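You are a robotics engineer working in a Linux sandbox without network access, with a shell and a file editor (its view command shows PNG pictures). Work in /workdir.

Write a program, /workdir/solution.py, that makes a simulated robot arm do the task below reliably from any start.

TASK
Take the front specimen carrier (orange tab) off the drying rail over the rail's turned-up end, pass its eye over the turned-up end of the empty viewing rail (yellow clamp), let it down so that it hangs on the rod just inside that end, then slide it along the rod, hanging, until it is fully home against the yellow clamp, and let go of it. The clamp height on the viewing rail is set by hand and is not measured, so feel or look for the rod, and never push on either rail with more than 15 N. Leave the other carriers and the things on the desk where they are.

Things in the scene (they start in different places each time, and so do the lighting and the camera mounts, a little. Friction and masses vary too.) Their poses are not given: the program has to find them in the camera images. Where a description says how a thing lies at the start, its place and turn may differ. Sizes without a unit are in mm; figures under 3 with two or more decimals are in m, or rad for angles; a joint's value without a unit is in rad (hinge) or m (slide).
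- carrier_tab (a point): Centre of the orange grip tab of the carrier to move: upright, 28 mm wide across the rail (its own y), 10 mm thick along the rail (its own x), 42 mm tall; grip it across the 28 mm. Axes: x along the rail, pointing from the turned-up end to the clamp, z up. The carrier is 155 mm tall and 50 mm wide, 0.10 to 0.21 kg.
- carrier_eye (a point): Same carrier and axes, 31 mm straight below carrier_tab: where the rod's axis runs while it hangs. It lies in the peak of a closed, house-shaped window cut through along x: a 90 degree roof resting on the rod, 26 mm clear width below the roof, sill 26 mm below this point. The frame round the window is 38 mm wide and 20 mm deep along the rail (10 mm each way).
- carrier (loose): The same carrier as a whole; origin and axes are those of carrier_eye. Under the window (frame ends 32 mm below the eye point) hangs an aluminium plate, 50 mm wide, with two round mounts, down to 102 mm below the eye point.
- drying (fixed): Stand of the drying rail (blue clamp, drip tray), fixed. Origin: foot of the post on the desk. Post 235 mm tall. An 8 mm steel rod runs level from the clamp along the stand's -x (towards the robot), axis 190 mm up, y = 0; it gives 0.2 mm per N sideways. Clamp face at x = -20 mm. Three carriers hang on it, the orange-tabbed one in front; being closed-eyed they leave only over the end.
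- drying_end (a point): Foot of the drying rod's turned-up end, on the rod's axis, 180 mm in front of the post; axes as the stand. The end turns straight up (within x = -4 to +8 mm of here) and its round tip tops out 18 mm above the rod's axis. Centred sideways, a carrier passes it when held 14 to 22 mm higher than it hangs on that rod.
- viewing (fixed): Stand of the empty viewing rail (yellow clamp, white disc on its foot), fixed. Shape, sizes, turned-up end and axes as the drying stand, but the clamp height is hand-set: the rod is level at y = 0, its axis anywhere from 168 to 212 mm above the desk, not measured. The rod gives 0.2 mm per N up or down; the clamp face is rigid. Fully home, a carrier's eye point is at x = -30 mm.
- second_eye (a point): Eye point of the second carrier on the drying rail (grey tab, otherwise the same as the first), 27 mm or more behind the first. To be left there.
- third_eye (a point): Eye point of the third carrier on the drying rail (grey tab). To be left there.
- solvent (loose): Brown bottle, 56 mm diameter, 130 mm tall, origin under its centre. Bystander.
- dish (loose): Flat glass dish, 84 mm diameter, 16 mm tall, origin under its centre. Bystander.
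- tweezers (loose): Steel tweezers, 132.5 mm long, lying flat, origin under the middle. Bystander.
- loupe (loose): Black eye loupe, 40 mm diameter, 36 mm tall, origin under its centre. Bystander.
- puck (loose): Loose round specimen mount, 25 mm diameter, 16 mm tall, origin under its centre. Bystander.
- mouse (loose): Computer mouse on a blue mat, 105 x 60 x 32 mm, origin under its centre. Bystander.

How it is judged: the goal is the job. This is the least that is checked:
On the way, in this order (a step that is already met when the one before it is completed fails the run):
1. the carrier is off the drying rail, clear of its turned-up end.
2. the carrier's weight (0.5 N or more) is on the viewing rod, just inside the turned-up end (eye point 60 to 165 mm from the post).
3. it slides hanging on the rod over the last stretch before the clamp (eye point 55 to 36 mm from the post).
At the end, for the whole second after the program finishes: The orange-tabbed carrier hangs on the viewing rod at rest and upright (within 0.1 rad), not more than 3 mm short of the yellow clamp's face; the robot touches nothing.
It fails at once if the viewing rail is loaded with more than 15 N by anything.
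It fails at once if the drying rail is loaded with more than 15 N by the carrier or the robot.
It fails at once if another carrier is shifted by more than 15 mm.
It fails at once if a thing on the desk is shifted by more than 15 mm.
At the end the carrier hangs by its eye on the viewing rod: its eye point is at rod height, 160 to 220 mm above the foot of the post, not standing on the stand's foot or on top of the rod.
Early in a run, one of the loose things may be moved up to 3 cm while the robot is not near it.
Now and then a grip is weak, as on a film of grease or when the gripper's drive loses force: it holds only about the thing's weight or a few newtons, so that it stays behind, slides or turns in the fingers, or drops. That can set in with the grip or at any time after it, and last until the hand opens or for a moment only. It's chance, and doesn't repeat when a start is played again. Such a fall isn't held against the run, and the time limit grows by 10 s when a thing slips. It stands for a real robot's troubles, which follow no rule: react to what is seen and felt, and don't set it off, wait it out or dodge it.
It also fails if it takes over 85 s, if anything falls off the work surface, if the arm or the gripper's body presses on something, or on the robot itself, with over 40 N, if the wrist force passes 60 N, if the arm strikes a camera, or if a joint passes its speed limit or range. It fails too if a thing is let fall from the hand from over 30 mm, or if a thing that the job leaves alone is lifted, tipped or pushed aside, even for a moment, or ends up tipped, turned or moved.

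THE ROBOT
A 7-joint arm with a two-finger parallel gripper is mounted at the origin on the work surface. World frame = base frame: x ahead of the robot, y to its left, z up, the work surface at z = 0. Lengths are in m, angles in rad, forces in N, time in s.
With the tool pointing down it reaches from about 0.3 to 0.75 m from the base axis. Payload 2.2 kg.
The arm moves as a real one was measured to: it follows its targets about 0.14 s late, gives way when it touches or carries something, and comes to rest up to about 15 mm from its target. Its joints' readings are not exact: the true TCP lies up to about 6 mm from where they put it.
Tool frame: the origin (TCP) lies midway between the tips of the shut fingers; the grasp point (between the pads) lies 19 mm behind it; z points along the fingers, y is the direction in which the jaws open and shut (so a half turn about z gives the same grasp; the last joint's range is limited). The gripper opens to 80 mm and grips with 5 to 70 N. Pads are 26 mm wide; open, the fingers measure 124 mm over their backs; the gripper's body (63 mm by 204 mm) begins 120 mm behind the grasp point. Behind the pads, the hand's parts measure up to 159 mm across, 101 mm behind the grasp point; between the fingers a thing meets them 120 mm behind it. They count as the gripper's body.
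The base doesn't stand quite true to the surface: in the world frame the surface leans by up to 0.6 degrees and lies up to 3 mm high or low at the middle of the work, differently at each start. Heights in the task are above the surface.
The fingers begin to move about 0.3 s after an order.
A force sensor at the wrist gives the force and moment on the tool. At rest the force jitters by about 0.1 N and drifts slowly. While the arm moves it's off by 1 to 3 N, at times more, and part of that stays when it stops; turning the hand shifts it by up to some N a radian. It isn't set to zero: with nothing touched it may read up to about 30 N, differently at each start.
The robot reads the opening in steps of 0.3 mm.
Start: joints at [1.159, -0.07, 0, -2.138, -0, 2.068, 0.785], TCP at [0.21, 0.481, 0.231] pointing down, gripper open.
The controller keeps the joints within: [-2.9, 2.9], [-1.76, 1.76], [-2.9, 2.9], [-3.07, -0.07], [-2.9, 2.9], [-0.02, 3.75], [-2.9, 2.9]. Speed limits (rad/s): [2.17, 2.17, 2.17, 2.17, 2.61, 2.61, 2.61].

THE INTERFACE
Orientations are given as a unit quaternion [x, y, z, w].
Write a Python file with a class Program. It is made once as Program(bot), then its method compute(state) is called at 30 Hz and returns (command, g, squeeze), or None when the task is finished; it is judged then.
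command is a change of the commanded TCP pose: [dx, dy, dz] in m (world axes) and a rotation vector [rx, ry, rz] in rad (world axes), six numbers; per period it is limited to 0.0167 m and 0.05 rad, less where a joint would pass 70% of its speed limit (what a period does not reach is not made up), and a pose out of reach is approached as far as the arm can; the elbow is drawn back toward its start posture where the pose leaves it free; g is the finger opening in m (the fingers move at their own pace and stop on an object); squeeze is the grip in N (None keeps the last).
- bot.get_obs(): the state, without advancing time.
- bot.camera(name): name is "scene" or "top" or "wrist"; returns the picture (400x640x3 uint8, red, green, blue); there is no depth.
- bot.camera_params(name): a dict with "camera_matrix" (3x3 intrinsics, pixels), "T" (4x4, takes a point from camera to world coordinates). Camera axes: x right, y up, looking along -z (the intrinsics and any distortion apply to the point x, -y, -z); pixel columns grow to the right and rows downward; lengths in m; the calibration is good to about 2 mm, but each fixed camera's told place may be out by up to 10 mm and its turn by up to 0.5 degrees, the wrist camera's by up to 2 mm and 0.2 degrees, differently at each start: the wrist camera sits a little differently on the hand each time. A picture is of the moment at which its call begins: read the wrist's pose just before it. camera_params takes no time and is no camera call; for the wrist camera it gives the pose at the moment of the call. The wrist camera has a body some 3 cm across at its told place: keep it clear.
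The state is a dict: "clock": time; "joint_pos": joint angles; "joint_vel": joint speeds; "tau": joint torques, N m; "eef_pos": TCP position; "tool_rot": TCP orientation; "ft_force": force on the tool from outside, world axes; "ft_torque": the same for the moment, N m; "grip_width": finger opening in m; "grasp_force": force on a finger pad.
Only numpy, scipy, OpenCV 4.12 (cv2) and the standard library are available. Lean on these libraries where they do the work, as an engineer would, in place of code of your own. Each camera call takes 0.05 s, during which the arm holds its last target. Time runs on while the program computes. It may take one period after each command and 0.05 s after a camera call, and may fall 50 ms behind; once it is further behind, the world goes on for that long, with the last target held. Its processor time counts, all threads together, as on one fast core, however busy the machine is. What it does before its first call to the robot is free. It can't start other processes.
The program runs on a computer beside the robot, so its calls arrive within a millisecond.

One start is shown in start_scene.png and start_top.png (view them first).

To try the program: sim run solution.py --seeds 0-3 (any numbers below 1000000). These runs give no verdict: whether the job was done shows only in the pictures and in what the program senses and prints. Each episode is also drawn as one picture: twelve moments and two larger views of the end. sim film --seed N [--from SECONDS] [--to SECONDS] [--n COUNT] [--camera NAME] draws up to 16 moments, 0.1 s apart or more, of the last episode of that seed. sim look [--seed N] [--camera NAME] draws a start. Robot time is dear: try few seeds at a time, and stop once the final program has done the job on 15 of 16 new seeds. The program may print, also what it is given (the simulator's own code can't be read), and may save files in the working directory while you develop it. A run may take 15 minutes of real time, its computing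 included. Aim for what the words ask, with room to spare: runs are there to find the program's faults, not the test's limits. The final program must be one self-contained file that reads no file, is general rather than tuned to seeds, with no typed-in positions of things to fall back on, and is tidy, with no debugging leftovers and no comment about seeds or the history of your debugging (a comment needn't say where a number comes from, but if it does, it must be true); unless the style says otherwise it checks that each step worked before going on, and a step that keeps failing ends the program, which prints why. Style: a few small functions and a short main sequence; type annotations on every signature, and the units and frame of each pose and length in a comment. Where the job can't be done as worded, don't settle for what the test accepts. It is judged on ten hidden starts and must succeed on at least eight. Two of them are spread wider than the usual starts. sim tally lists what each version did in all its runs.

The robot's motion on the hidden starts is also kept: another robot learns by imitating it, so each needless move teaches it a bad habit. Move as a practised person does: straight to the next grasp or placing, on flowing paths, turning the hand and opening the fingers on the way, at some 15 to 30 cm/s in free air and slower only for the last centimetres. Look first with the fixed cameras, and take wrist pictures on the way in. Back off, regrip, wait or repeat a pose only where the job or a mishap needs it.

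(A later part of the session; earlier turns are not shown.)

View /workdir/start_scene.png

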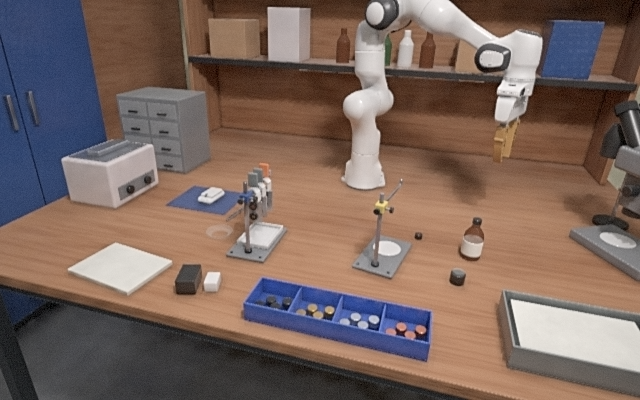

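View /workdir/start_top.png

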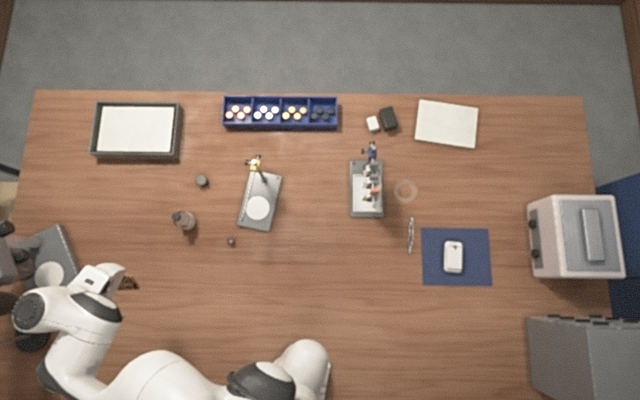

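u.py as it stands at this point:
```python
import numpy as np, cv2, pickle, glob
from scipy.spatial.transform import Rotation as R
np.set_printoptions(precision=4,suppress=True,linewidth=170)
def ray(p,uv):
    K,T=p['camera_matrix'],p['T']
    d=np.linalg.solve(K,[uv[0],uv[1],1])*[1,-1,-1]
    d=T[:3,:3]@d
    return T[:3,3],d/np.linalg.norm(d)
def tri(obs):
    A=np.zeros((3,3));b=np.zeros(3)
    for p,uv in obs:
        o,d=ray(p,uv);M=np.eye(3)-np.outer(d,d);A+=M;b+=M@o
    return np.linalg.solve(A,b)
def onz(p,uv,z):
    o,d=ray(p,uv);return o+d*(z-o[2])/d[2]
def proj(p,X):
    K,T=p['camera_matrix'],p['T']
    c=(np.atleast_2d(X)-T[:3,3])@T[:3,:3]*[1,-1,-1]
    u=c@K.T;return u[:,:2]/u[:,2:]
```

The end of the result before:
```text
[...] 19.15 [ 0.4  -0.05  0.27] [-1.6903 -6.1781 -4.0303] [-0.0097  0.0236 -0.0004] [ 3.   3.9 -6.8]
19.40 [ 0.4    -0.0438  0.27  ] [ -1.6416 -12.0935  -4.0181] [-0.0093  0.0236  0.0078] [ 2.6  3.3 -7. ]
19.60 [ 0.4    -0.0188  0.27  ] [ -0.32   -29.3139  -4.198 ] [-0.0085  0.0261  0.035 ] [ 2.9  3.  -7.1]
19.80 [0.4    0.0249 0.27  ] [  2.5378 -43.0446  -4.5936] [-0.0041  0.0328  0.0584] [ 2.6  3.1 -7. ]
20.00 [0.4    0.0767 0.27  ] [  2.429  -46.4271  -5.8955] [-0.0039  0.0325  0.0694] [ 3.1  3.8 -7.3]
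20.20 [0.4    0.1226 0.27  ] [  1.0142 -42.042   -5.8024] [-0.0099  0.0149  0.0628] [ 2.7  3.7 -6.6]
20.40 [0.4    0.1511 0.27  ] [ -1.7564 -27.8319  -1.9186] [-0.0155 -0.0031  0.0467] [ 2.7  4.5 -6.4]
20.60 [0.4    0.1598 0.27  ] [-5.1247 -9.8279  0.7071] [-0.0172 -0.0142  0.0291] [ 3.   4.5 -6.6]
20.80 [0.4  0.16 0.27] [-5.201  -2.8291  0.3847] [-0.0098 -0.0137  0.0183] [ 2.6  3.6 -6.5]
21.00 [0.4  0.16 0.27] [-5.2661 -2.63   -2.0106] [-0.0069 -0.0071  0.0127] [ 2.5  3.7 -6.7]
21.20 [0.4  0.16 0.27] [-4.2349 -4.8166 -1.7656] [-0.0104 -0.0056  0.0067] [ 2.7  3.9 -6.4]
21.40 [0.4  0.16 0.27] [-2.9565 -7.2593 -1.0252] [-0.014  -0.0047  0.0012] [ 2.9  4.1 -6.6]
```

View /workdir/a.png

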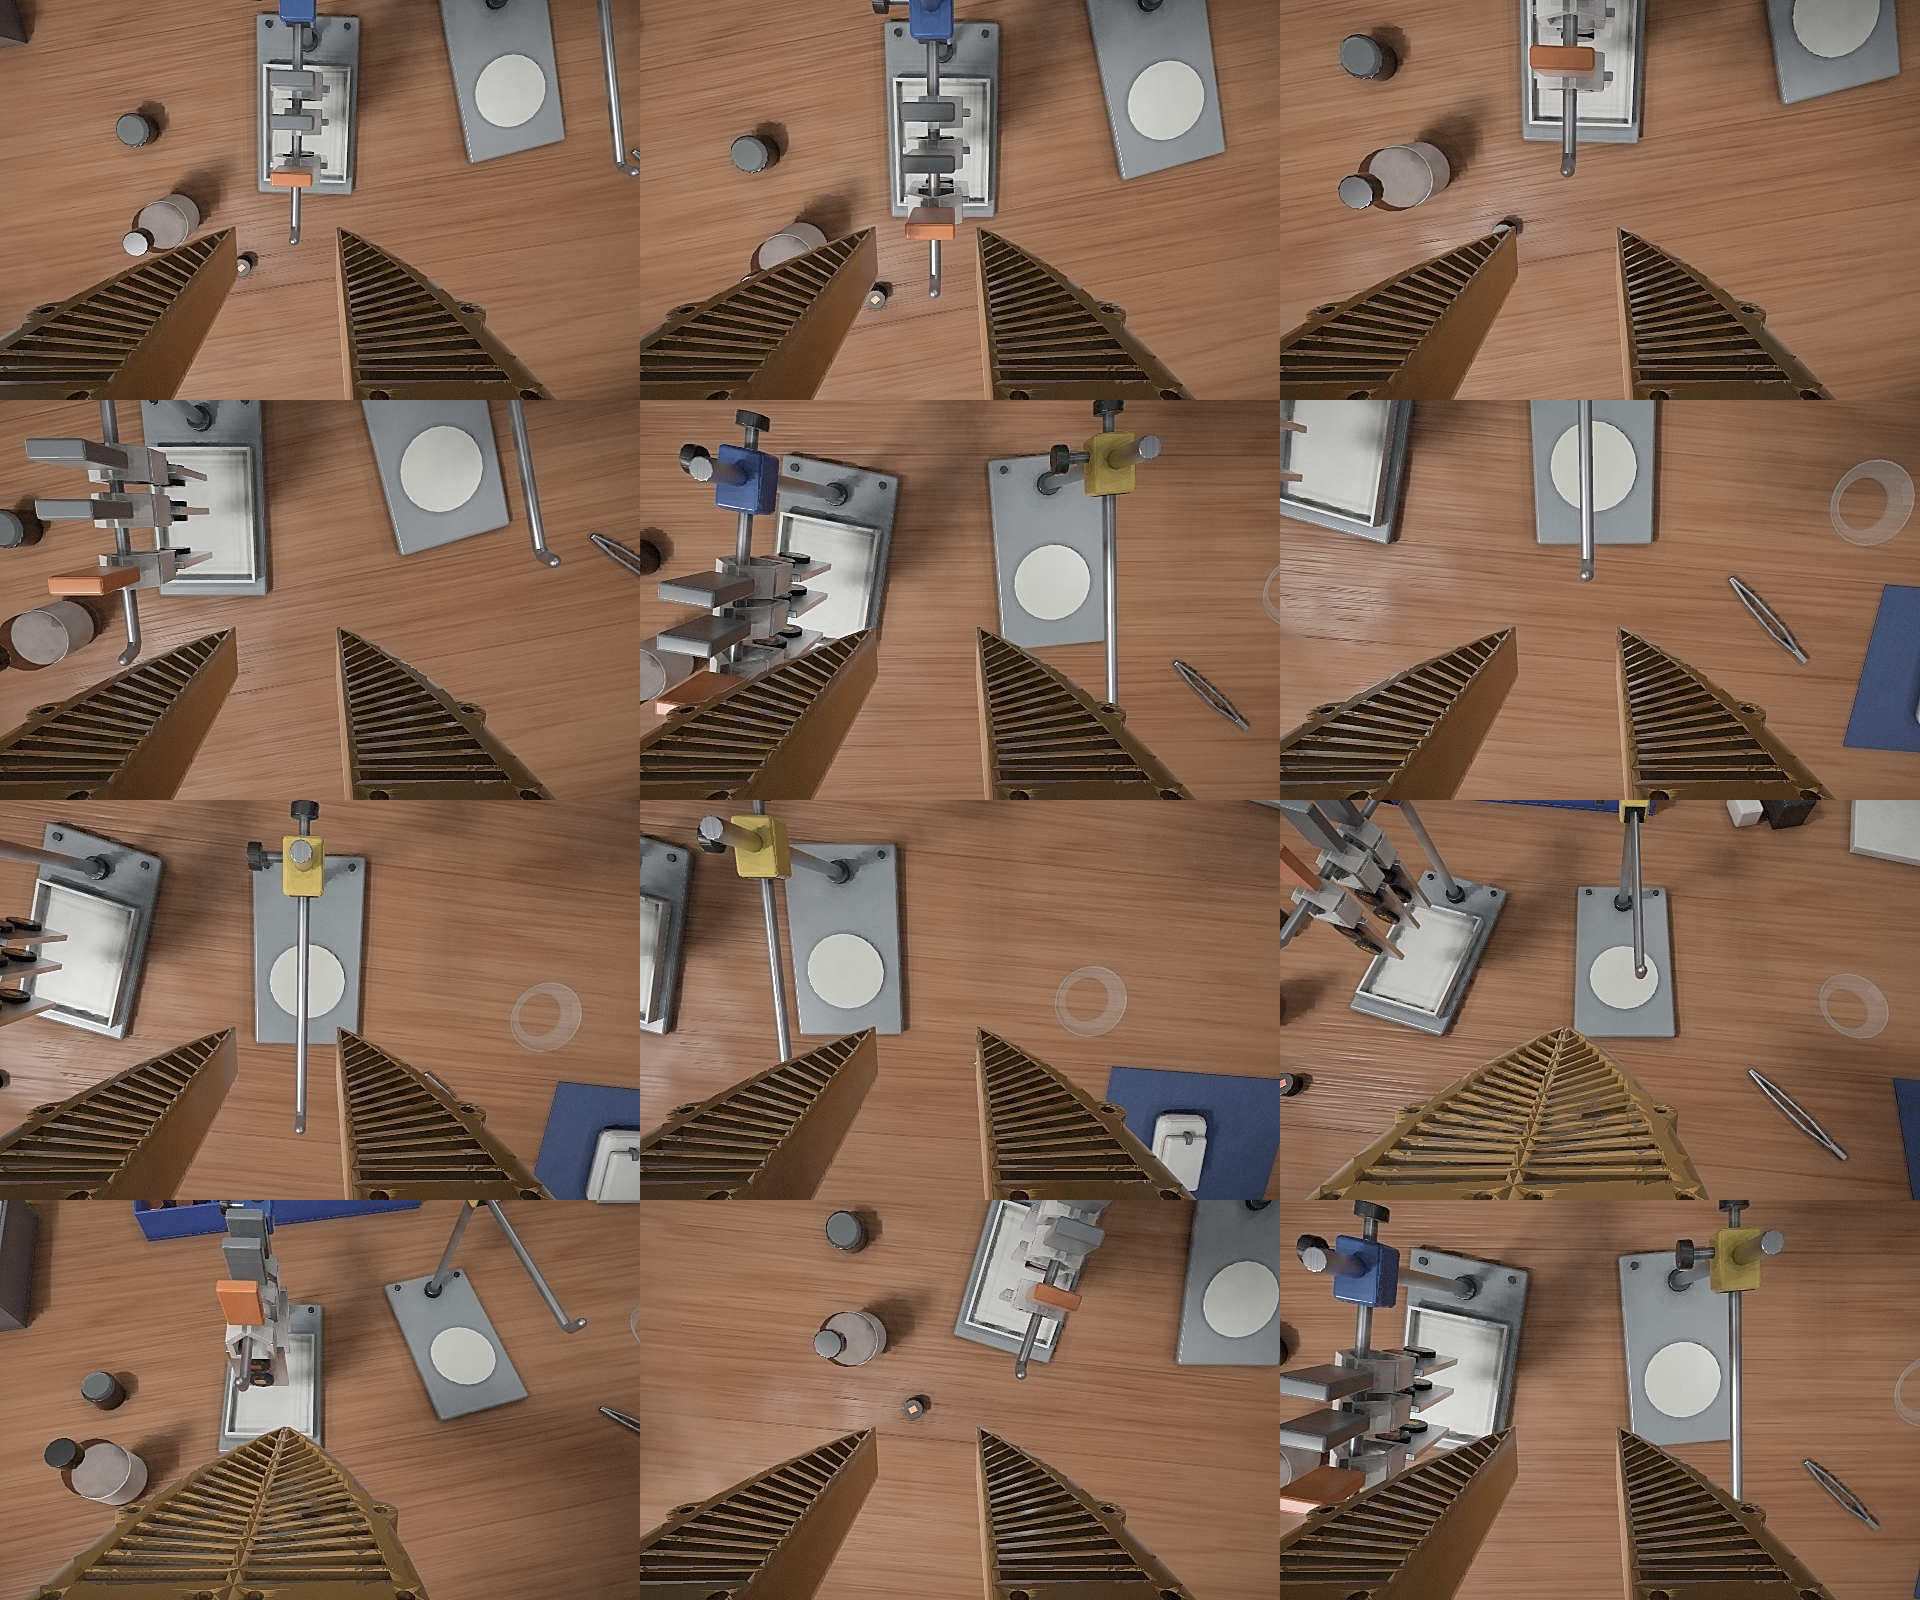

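```bash
cd /workdir; python3 -c "
from u import *
log,pics=pickle.load(open('d/survey.pkl','rb'))
rest=[p for p in pics if p[0]=='rest']
def crop(i,x,y,w=320,h=320,f=3): return cv2.resize(rest[i][3][y:y+h,x:x+w],None,fx=f,fy=f,interpolation=cv2.INTER_CUBIC)
cv2.imwrite('a.png',np.vstack([np.hstack([crop(4,0,0),crop(4,300,0)]),np.hstack([crop(6,150,30),crop(7,30,0)])])[...,::-1])
cv2.imwrite('b.png',np.vstack([np.hstack([crop(1,130,0),crop(3,0,0)]),np.hstack([crop(9,100,0),crop(3,320,0)])])[...,::-1])
"
```

View /workdir/a.png

View /workdir/b.png

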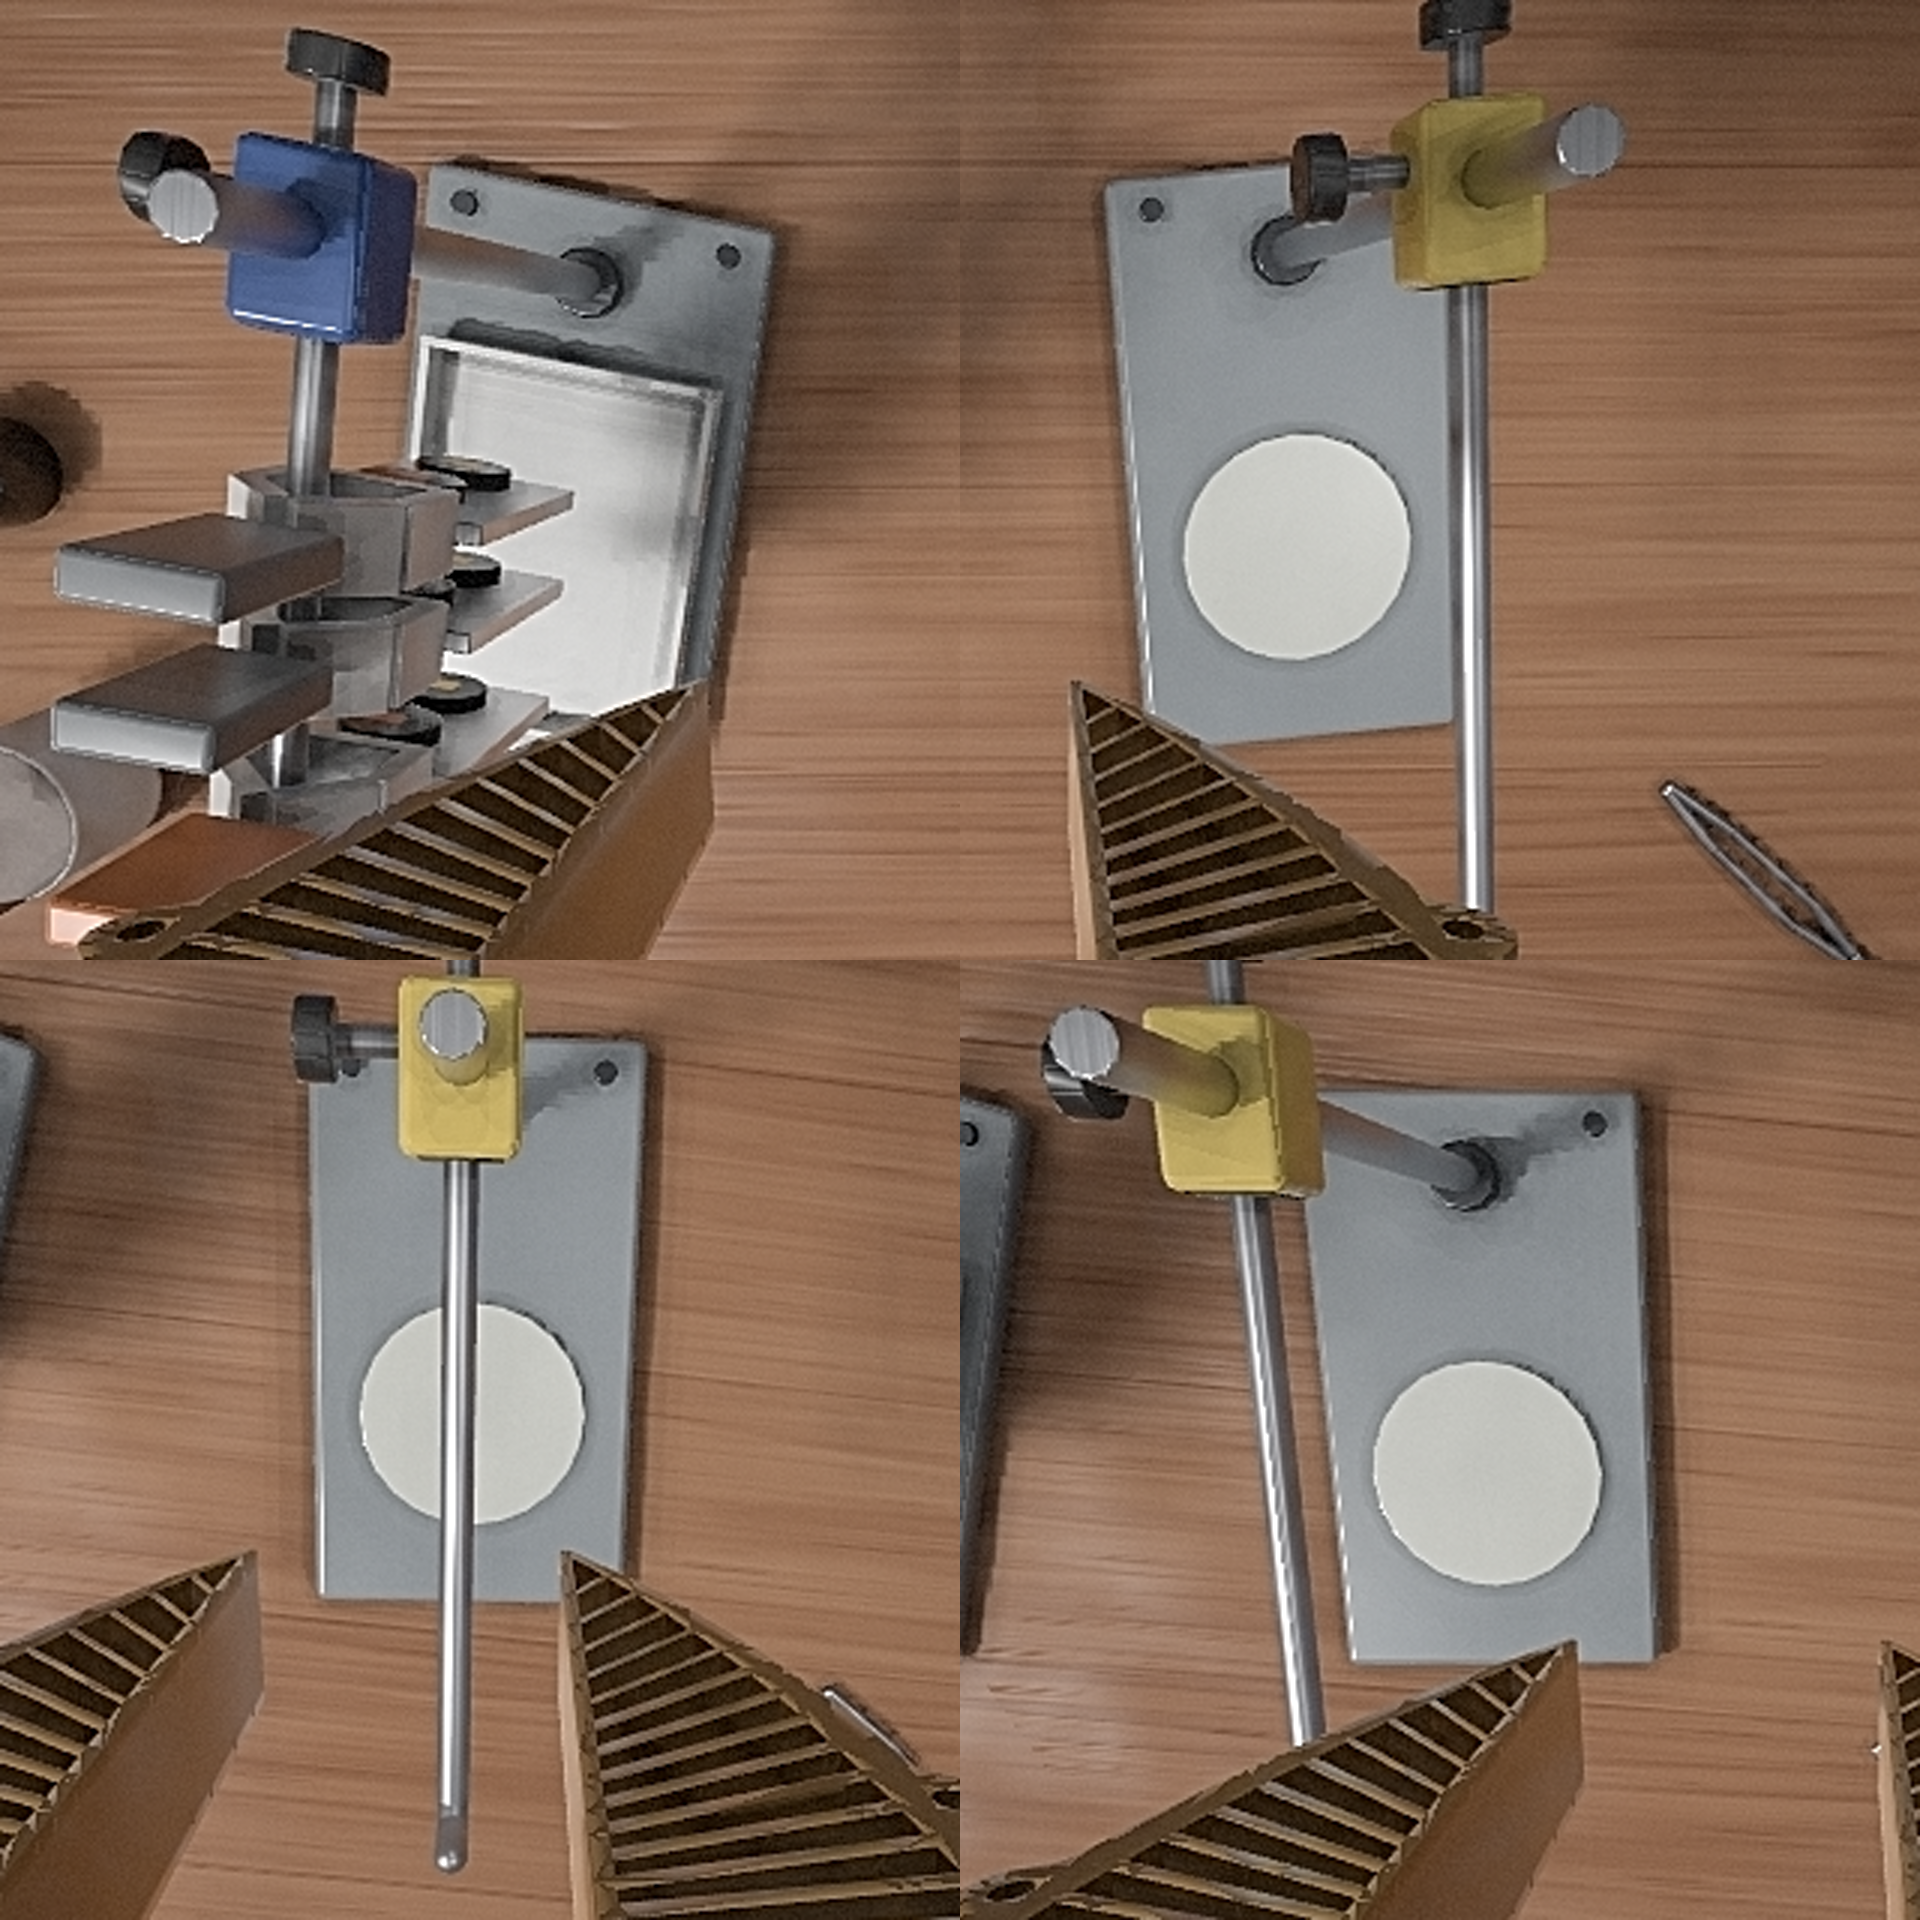

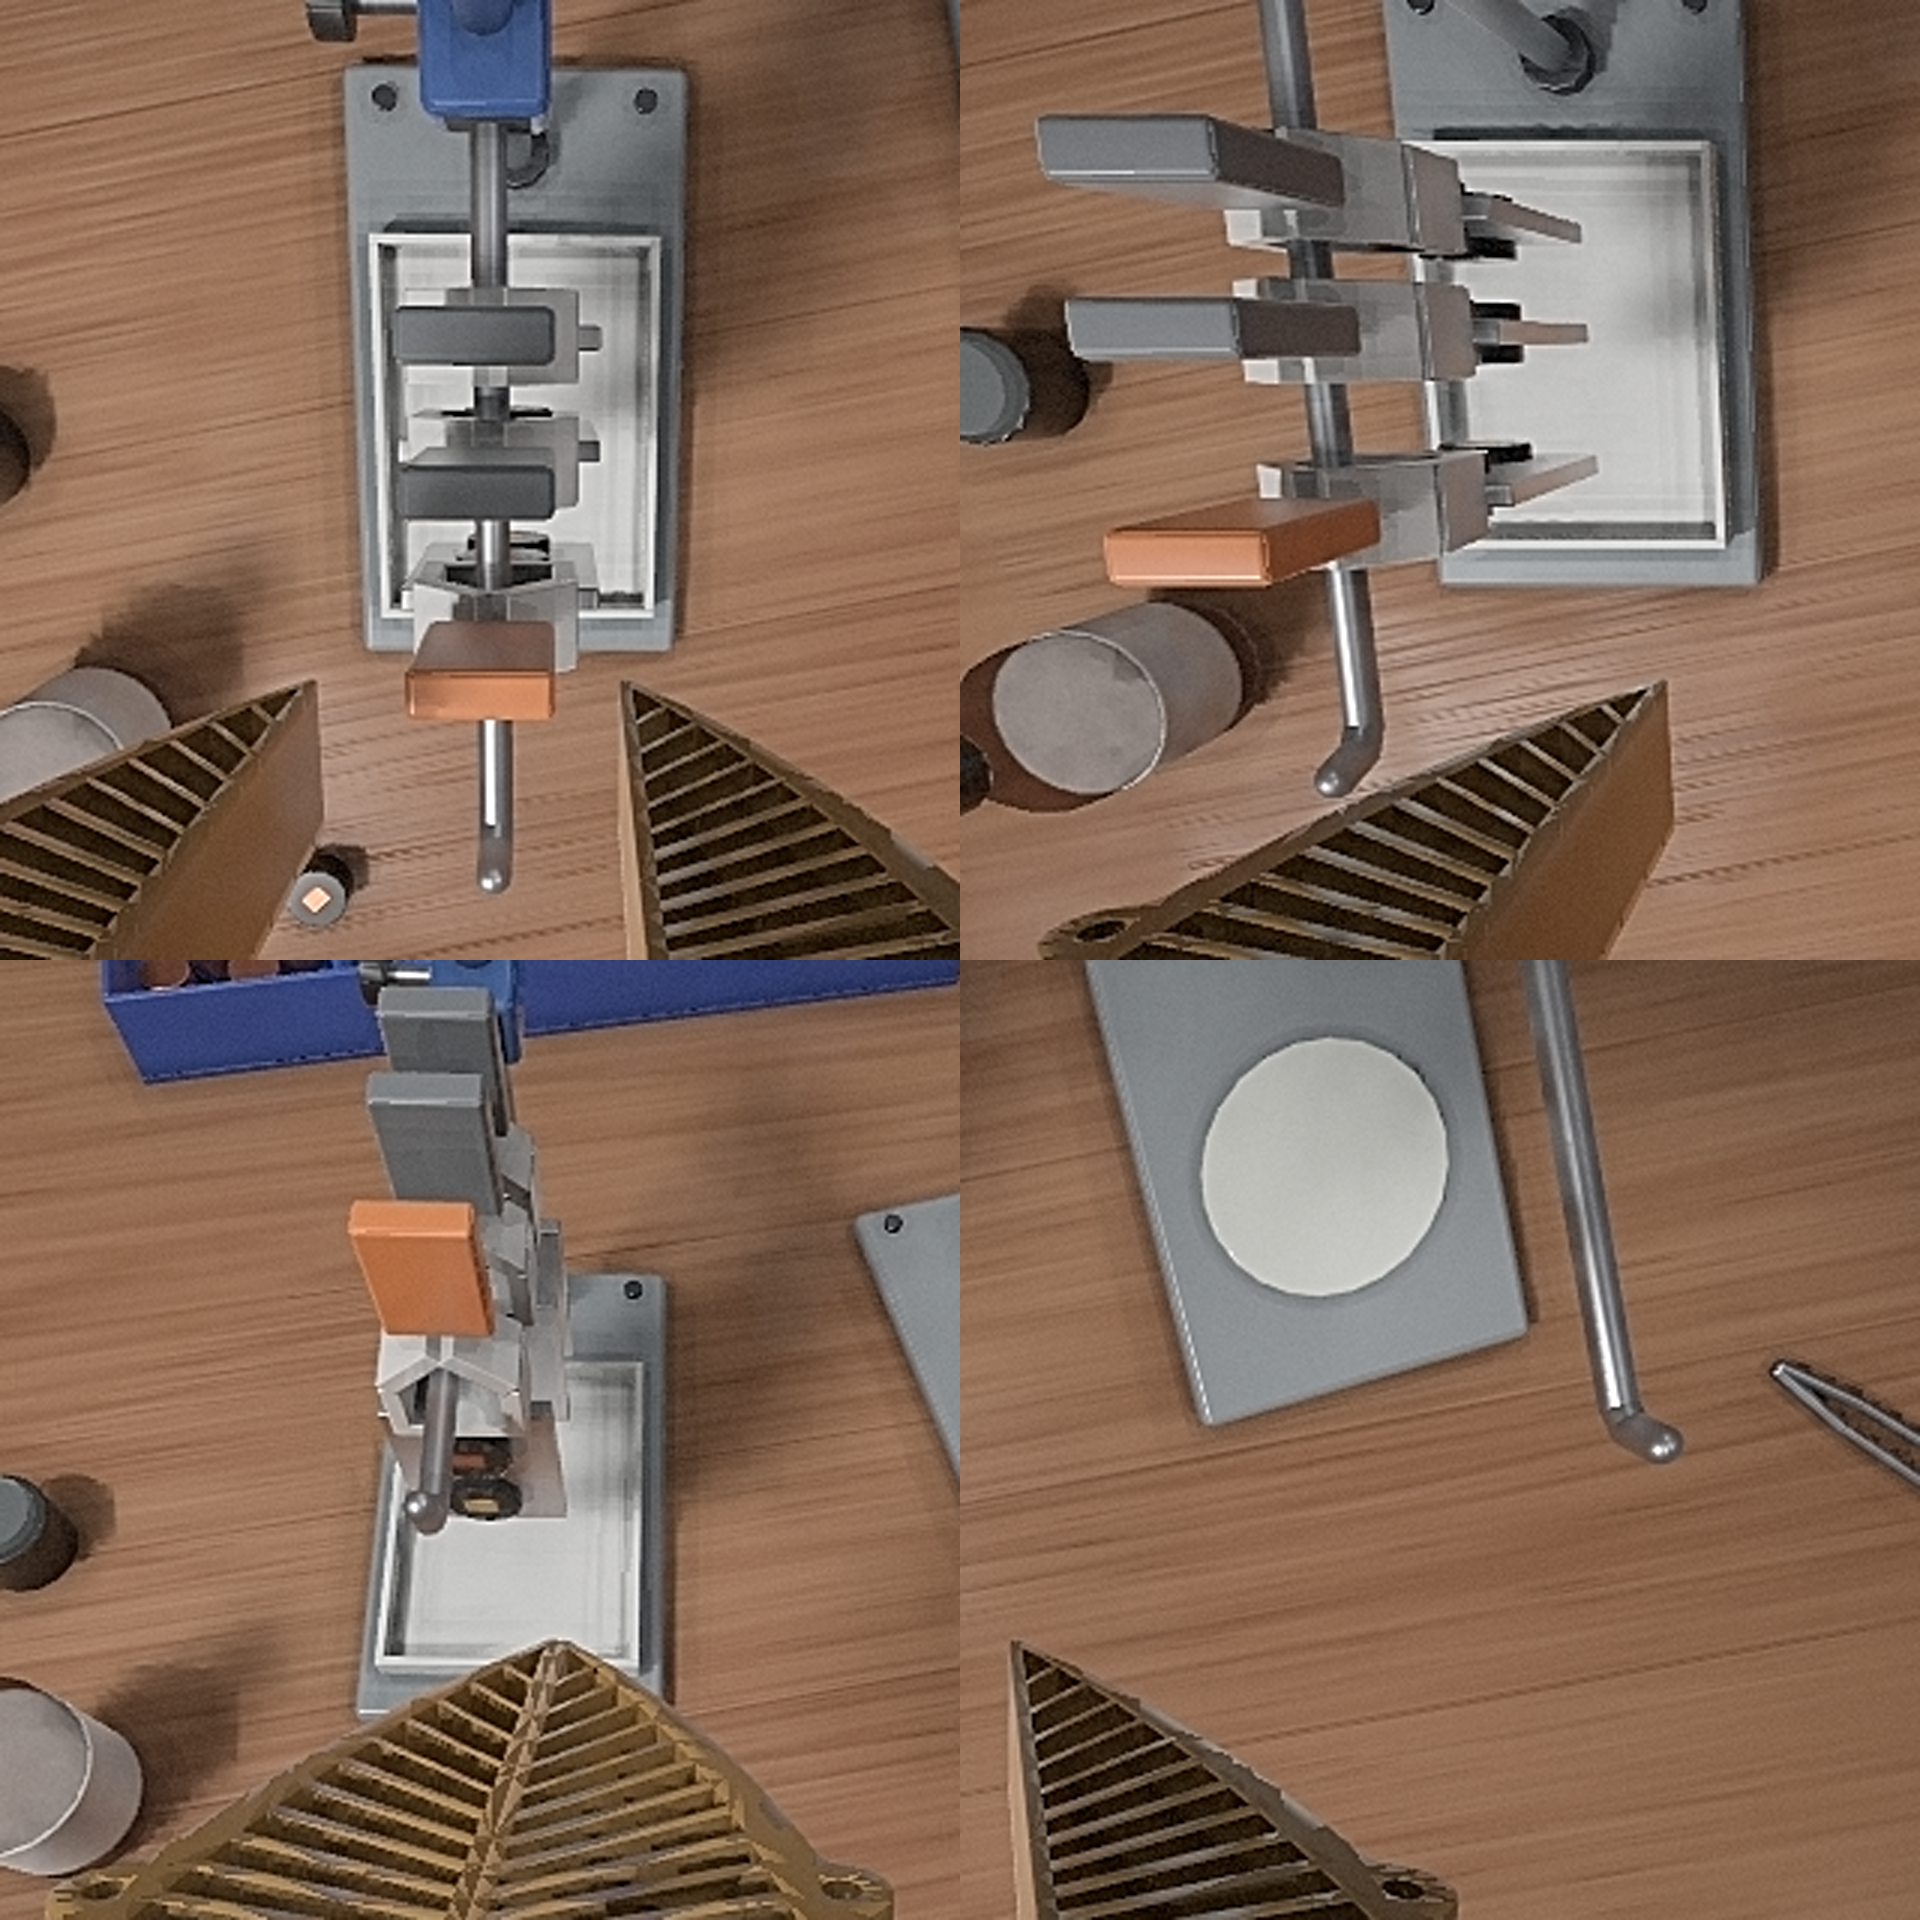

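```bash
cd /workdir; cat > m.py <<'E'
from u import *
log,pics=pickle.load(open('d/survey.pkl','rb'))
rest=[p for p in pics if p[0]=='rest']
off={'a0':(4,0,0,0,0),'a1':(4,300,0,960,0),'a2':(6,150,30,0,960),'a3':(7,30,0,960,960),'b0':(1,130,0,0,0),'b1':(3,0,0,960,0),'b2':(9,100,0,0,960),'b3':(3,320,0,960,960)}
def T(name,**k):
    obs=[]
    for n,(u,v) in k.items():
        i,x,y,a,b=off[n]; obs.append((rest[i][2],(x+(u-a+.5)/3-.5,y+(v-b+.5)/3-.5)))
    X=tri(obs); print(name,X,[ (proj(p,X)[0]-uv).round(1).tolist() for p,uv in obs]); return X
P={}
P['post']=T('post',a1=(1591,139),a2=(453,1024),a3=(1084,1042))
P['disc']=T('disc',a1=(1298,547),a2=(472,1413),a3=(1487,1473),b3=(1325,1167))
P['tip']=T('tip',a2=(451,1859),b3=(1664,1444))
P['sR']=T('screwR',a2=(605,1072),a3=(1594,1123))
P['sL']=T('screwL',a1=(1151,209),b2=(893,1223))
P['cFR']=T('cFR',a1=(1453,720),a3=(1655,1662),b3=(1528,1332))
P['cFL']=T('cFL',a2=(317,1598),a3=(1348,1662),b3=(1205,1425))
P['cBR']=T('cBR',a2=(648,1040),a3=(1638,1092))
P['cBL']=T('cBL',a1=(1104,183),b2=(853,1217))
P['k1']=T('clamp top FL',a1=(1428,280),a2=(398,1155),a3=(1163,1190))
P['k2']=T('clamp top FR',a1=(1548,276),a2=(520,1155),a3=(1285,1190))
P['k3']=T('clamp top BL',a1=(1428,98),a2=(398,980),a3=(1142,1005))
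P['k4']=T('clamp top BR',a1=(1546,93),a2=(520,980),a3=(1268,1005))
P['k5']=T('clamp bot FL',a1=(1396,290),a3=(1163+45,1195))
d=P['post']-P['tip']; yaw=np.arctan2(d[1],d[0]); print(yaw)
for k,v in P.items(): print(k,(R.from_euler('z',-yaw).apply(v-P['post']*[1,1,0])*1000).round(1))
P={}
P['tip']=T('tip',b0=(492,878),b1=(1330,782),b2=(424,1508))
P['tab']=T('tab',b0=(481,695),b1=(1187,556),b2=(412,1215))
P['tab2']=T('tab2',b0=(476,494),b1=(1152,330),b2=(425,1087),a0=(132,735))
P['sR']=T('sR',b0=(645,100),b1=(1695,2),b2=(633,1290),a0=(728,255))
P['sL']=T('sL',b0=(384,97),b1=(1421,3),a0=(464,202))
P['cFR']=T('cFR',b0=(675,650),b1=(1762,584))
P['tFR']=T('trayFR',b0=(655,617),b1=(1727,548),b2=(643,1672))
P['tBR']=T('trayBR',b0=(661,236),b1=(1716,141),b2=(643,1362),a0=(722,392))
P['tBL']=T('trayBL',b0=(369,234),a0=(421,335))
c=(P['sR']+P['sL'])/2; d=c-P['tip']; yaw=np.arctan2(d[1],d[0]); print(yaw)
for k,v in P.items(): print(k,(R.from_euler('z',-yaw).apply(v-P['tip']*[1,1,0])*1000-[180,0,0]).round(1))
for t,st,p,im in [pics[2],rest[0],rest[9]]:
    Rt=R.from_quat(st['tool_rot']); print(Rt.inv().apply(p['T'][:3,3]-st['eef_pos']),(Rt.inv()*R.from_matrix(p['T'][:3,:3])).as_euler('xyz'))
E
python3 m.py
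```

```text
post [ 0.6553 -0.0847  0.2372] [[0.3, 0.1], [-0.4, -0.1], [0.3, 0.0]]
disc [ 0.55   -0.0916  0.0177] [[-0.3, -0.1], [-0.1, 0.1], [0.1, -0.1], [0.3, -0.1]]
tip [ 0.475  -0.0995  0.1985] [[-0.2, -0.5], [0.5, 0.5]]
screwR [ 0.6758 -0.1262  0.0156] [[0.0, -0.0], [-0.0, 0.0]]
screwL [ 0.6711 -0.0339  0.0069] [[-3.7, -1.6], [3.0, 0.5]]
cFR [ 0.4802 -0.1559  0.0118] [[-0.1, 0.3], [-0.0, -0.5], [0.3, 0.2]]
cFL [ 0.471  -0.0384  0.0145] [[-0.3, -0.4], [0.1, 0.1], [0.3, 0.2]]
cBR [ 0.6883 -0.1403  0.0112] [[-0.1, 0.4], [0.0, -0.4]]
cBL [ 0.6805 -0.0175  0.0031] [[-3.7, -1.7], [3.0, 0.6]]
clamp top FL [ 0.6345 -0.0734  0.1948] [[-0.2, 1.4], [0.2, -0.7], [-0.2, -0.7]]
clamp top FR [ 0.6364 -0.0984  0.1943] [[0.4, -0.8], [-0.6, 0.8], [0.3, -0.1]]
clamp top BL [ 0.669  -0.0709  0.1951] [[-0.5, 1.3], [0.8, -1.5], [-0.5, 0.3]]
clamp top BR [ 0.6713 -0.0952  0.1932] [[-0.0, -0.7], [0.2, -0.1], [-0.1, 0.8]]
clamp bot FL [ 0.6344 -0.0731  0.1758] [[0.0, -0.3], [0.0, 0.3]]
0.08219049314683495
post [  0.    0.  237.2]
disc [-105.5    1.8   17.7]
tip [-180.9   -0.   198.5]
sR [ 17.  -43.1  15.6]
sL [19.9 49.3  6.9]
cFR [-180.4  -56.6   11.8]
cFL [-179.8   61.2   14.5]
cBR [ 28.3 -58.2  11.2]
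cBL [30.6 64.9  3.1]
k1 [-19.8  12.9 194.8]
k2 [-20.  -12.1 194.3]
k3 [ 14.8  12.5 195.1]
k4 [ 15.1 -11.8 193.2]
k5 [-19.9  13.3 175.8]
tip [0.4682 0.1744 0.2068] [[-3.1, 0.2], [0.1, 0.6], [3.0, -0.3]]
tab [0.5219 0.1631 0.2432] [[-4.6, -0.2], [-1.5, 1.1], [4.8, 0.3]]
tab2 [0.5584 0.1559 0.2425] [[-4.6, -0.1], [-0.9, 1.1], [4.9, 0.5], [-1.4, -0.4]]
sR [0.6556 0.0916 0.0085] [[-3.1, 0.5], [-1.2, -0.1], [4.2, 0.2], [-1.3, -0.7]]
sL [0.6721 0.178  0.0156] [[-0.4, 0.4], [0.1, -0.9], [0.1, 0.4]]
cFR [0.458  0.1139 0.0162] [[0.0, -0.1], [-0.0, 0.1]]
trayFR [0.4741 0.1224 0.0213] [[-2.8, 0.1], [-0.2, 0.4], [2.9, -0.4]]
trayBR [0.609  0.0946 0.021 ] [[-2.3, -0.1], [-2.2, 0.4], [5.0, 0.6], [-1.8, -1.1]]
trayBL [0.6281 0.1913 0.0298] [[-0.1, -0.1], [0.1, 0.2]]
-0.19987744726577436
tip [-180.     0.   206.8]
tab [-125.1   -0.4  243.2]
tab2 [-87.9  -0.2 242.5]
sR [ 20.1 -43.9   8.5]
sL [19.2 43.9 15.6]
cFR [-178.   -61.3   16.2]
tFR [-163.9  -49.8   21.3]
tBR [-26.1 -50.3  21. ]
tBL [-26.7  48.3  29.8]
[ 0.0666  0.0211 -0.1838] [ 2.9124 -0.0011  1.5723]
[ 0.0666  0.0211 -0.1838] [ 2.9124 -0.0011  1.5723]
[ 0.0666  0.0211 -0.1838] [ 2.9124 -0.0011  1.5723]
```

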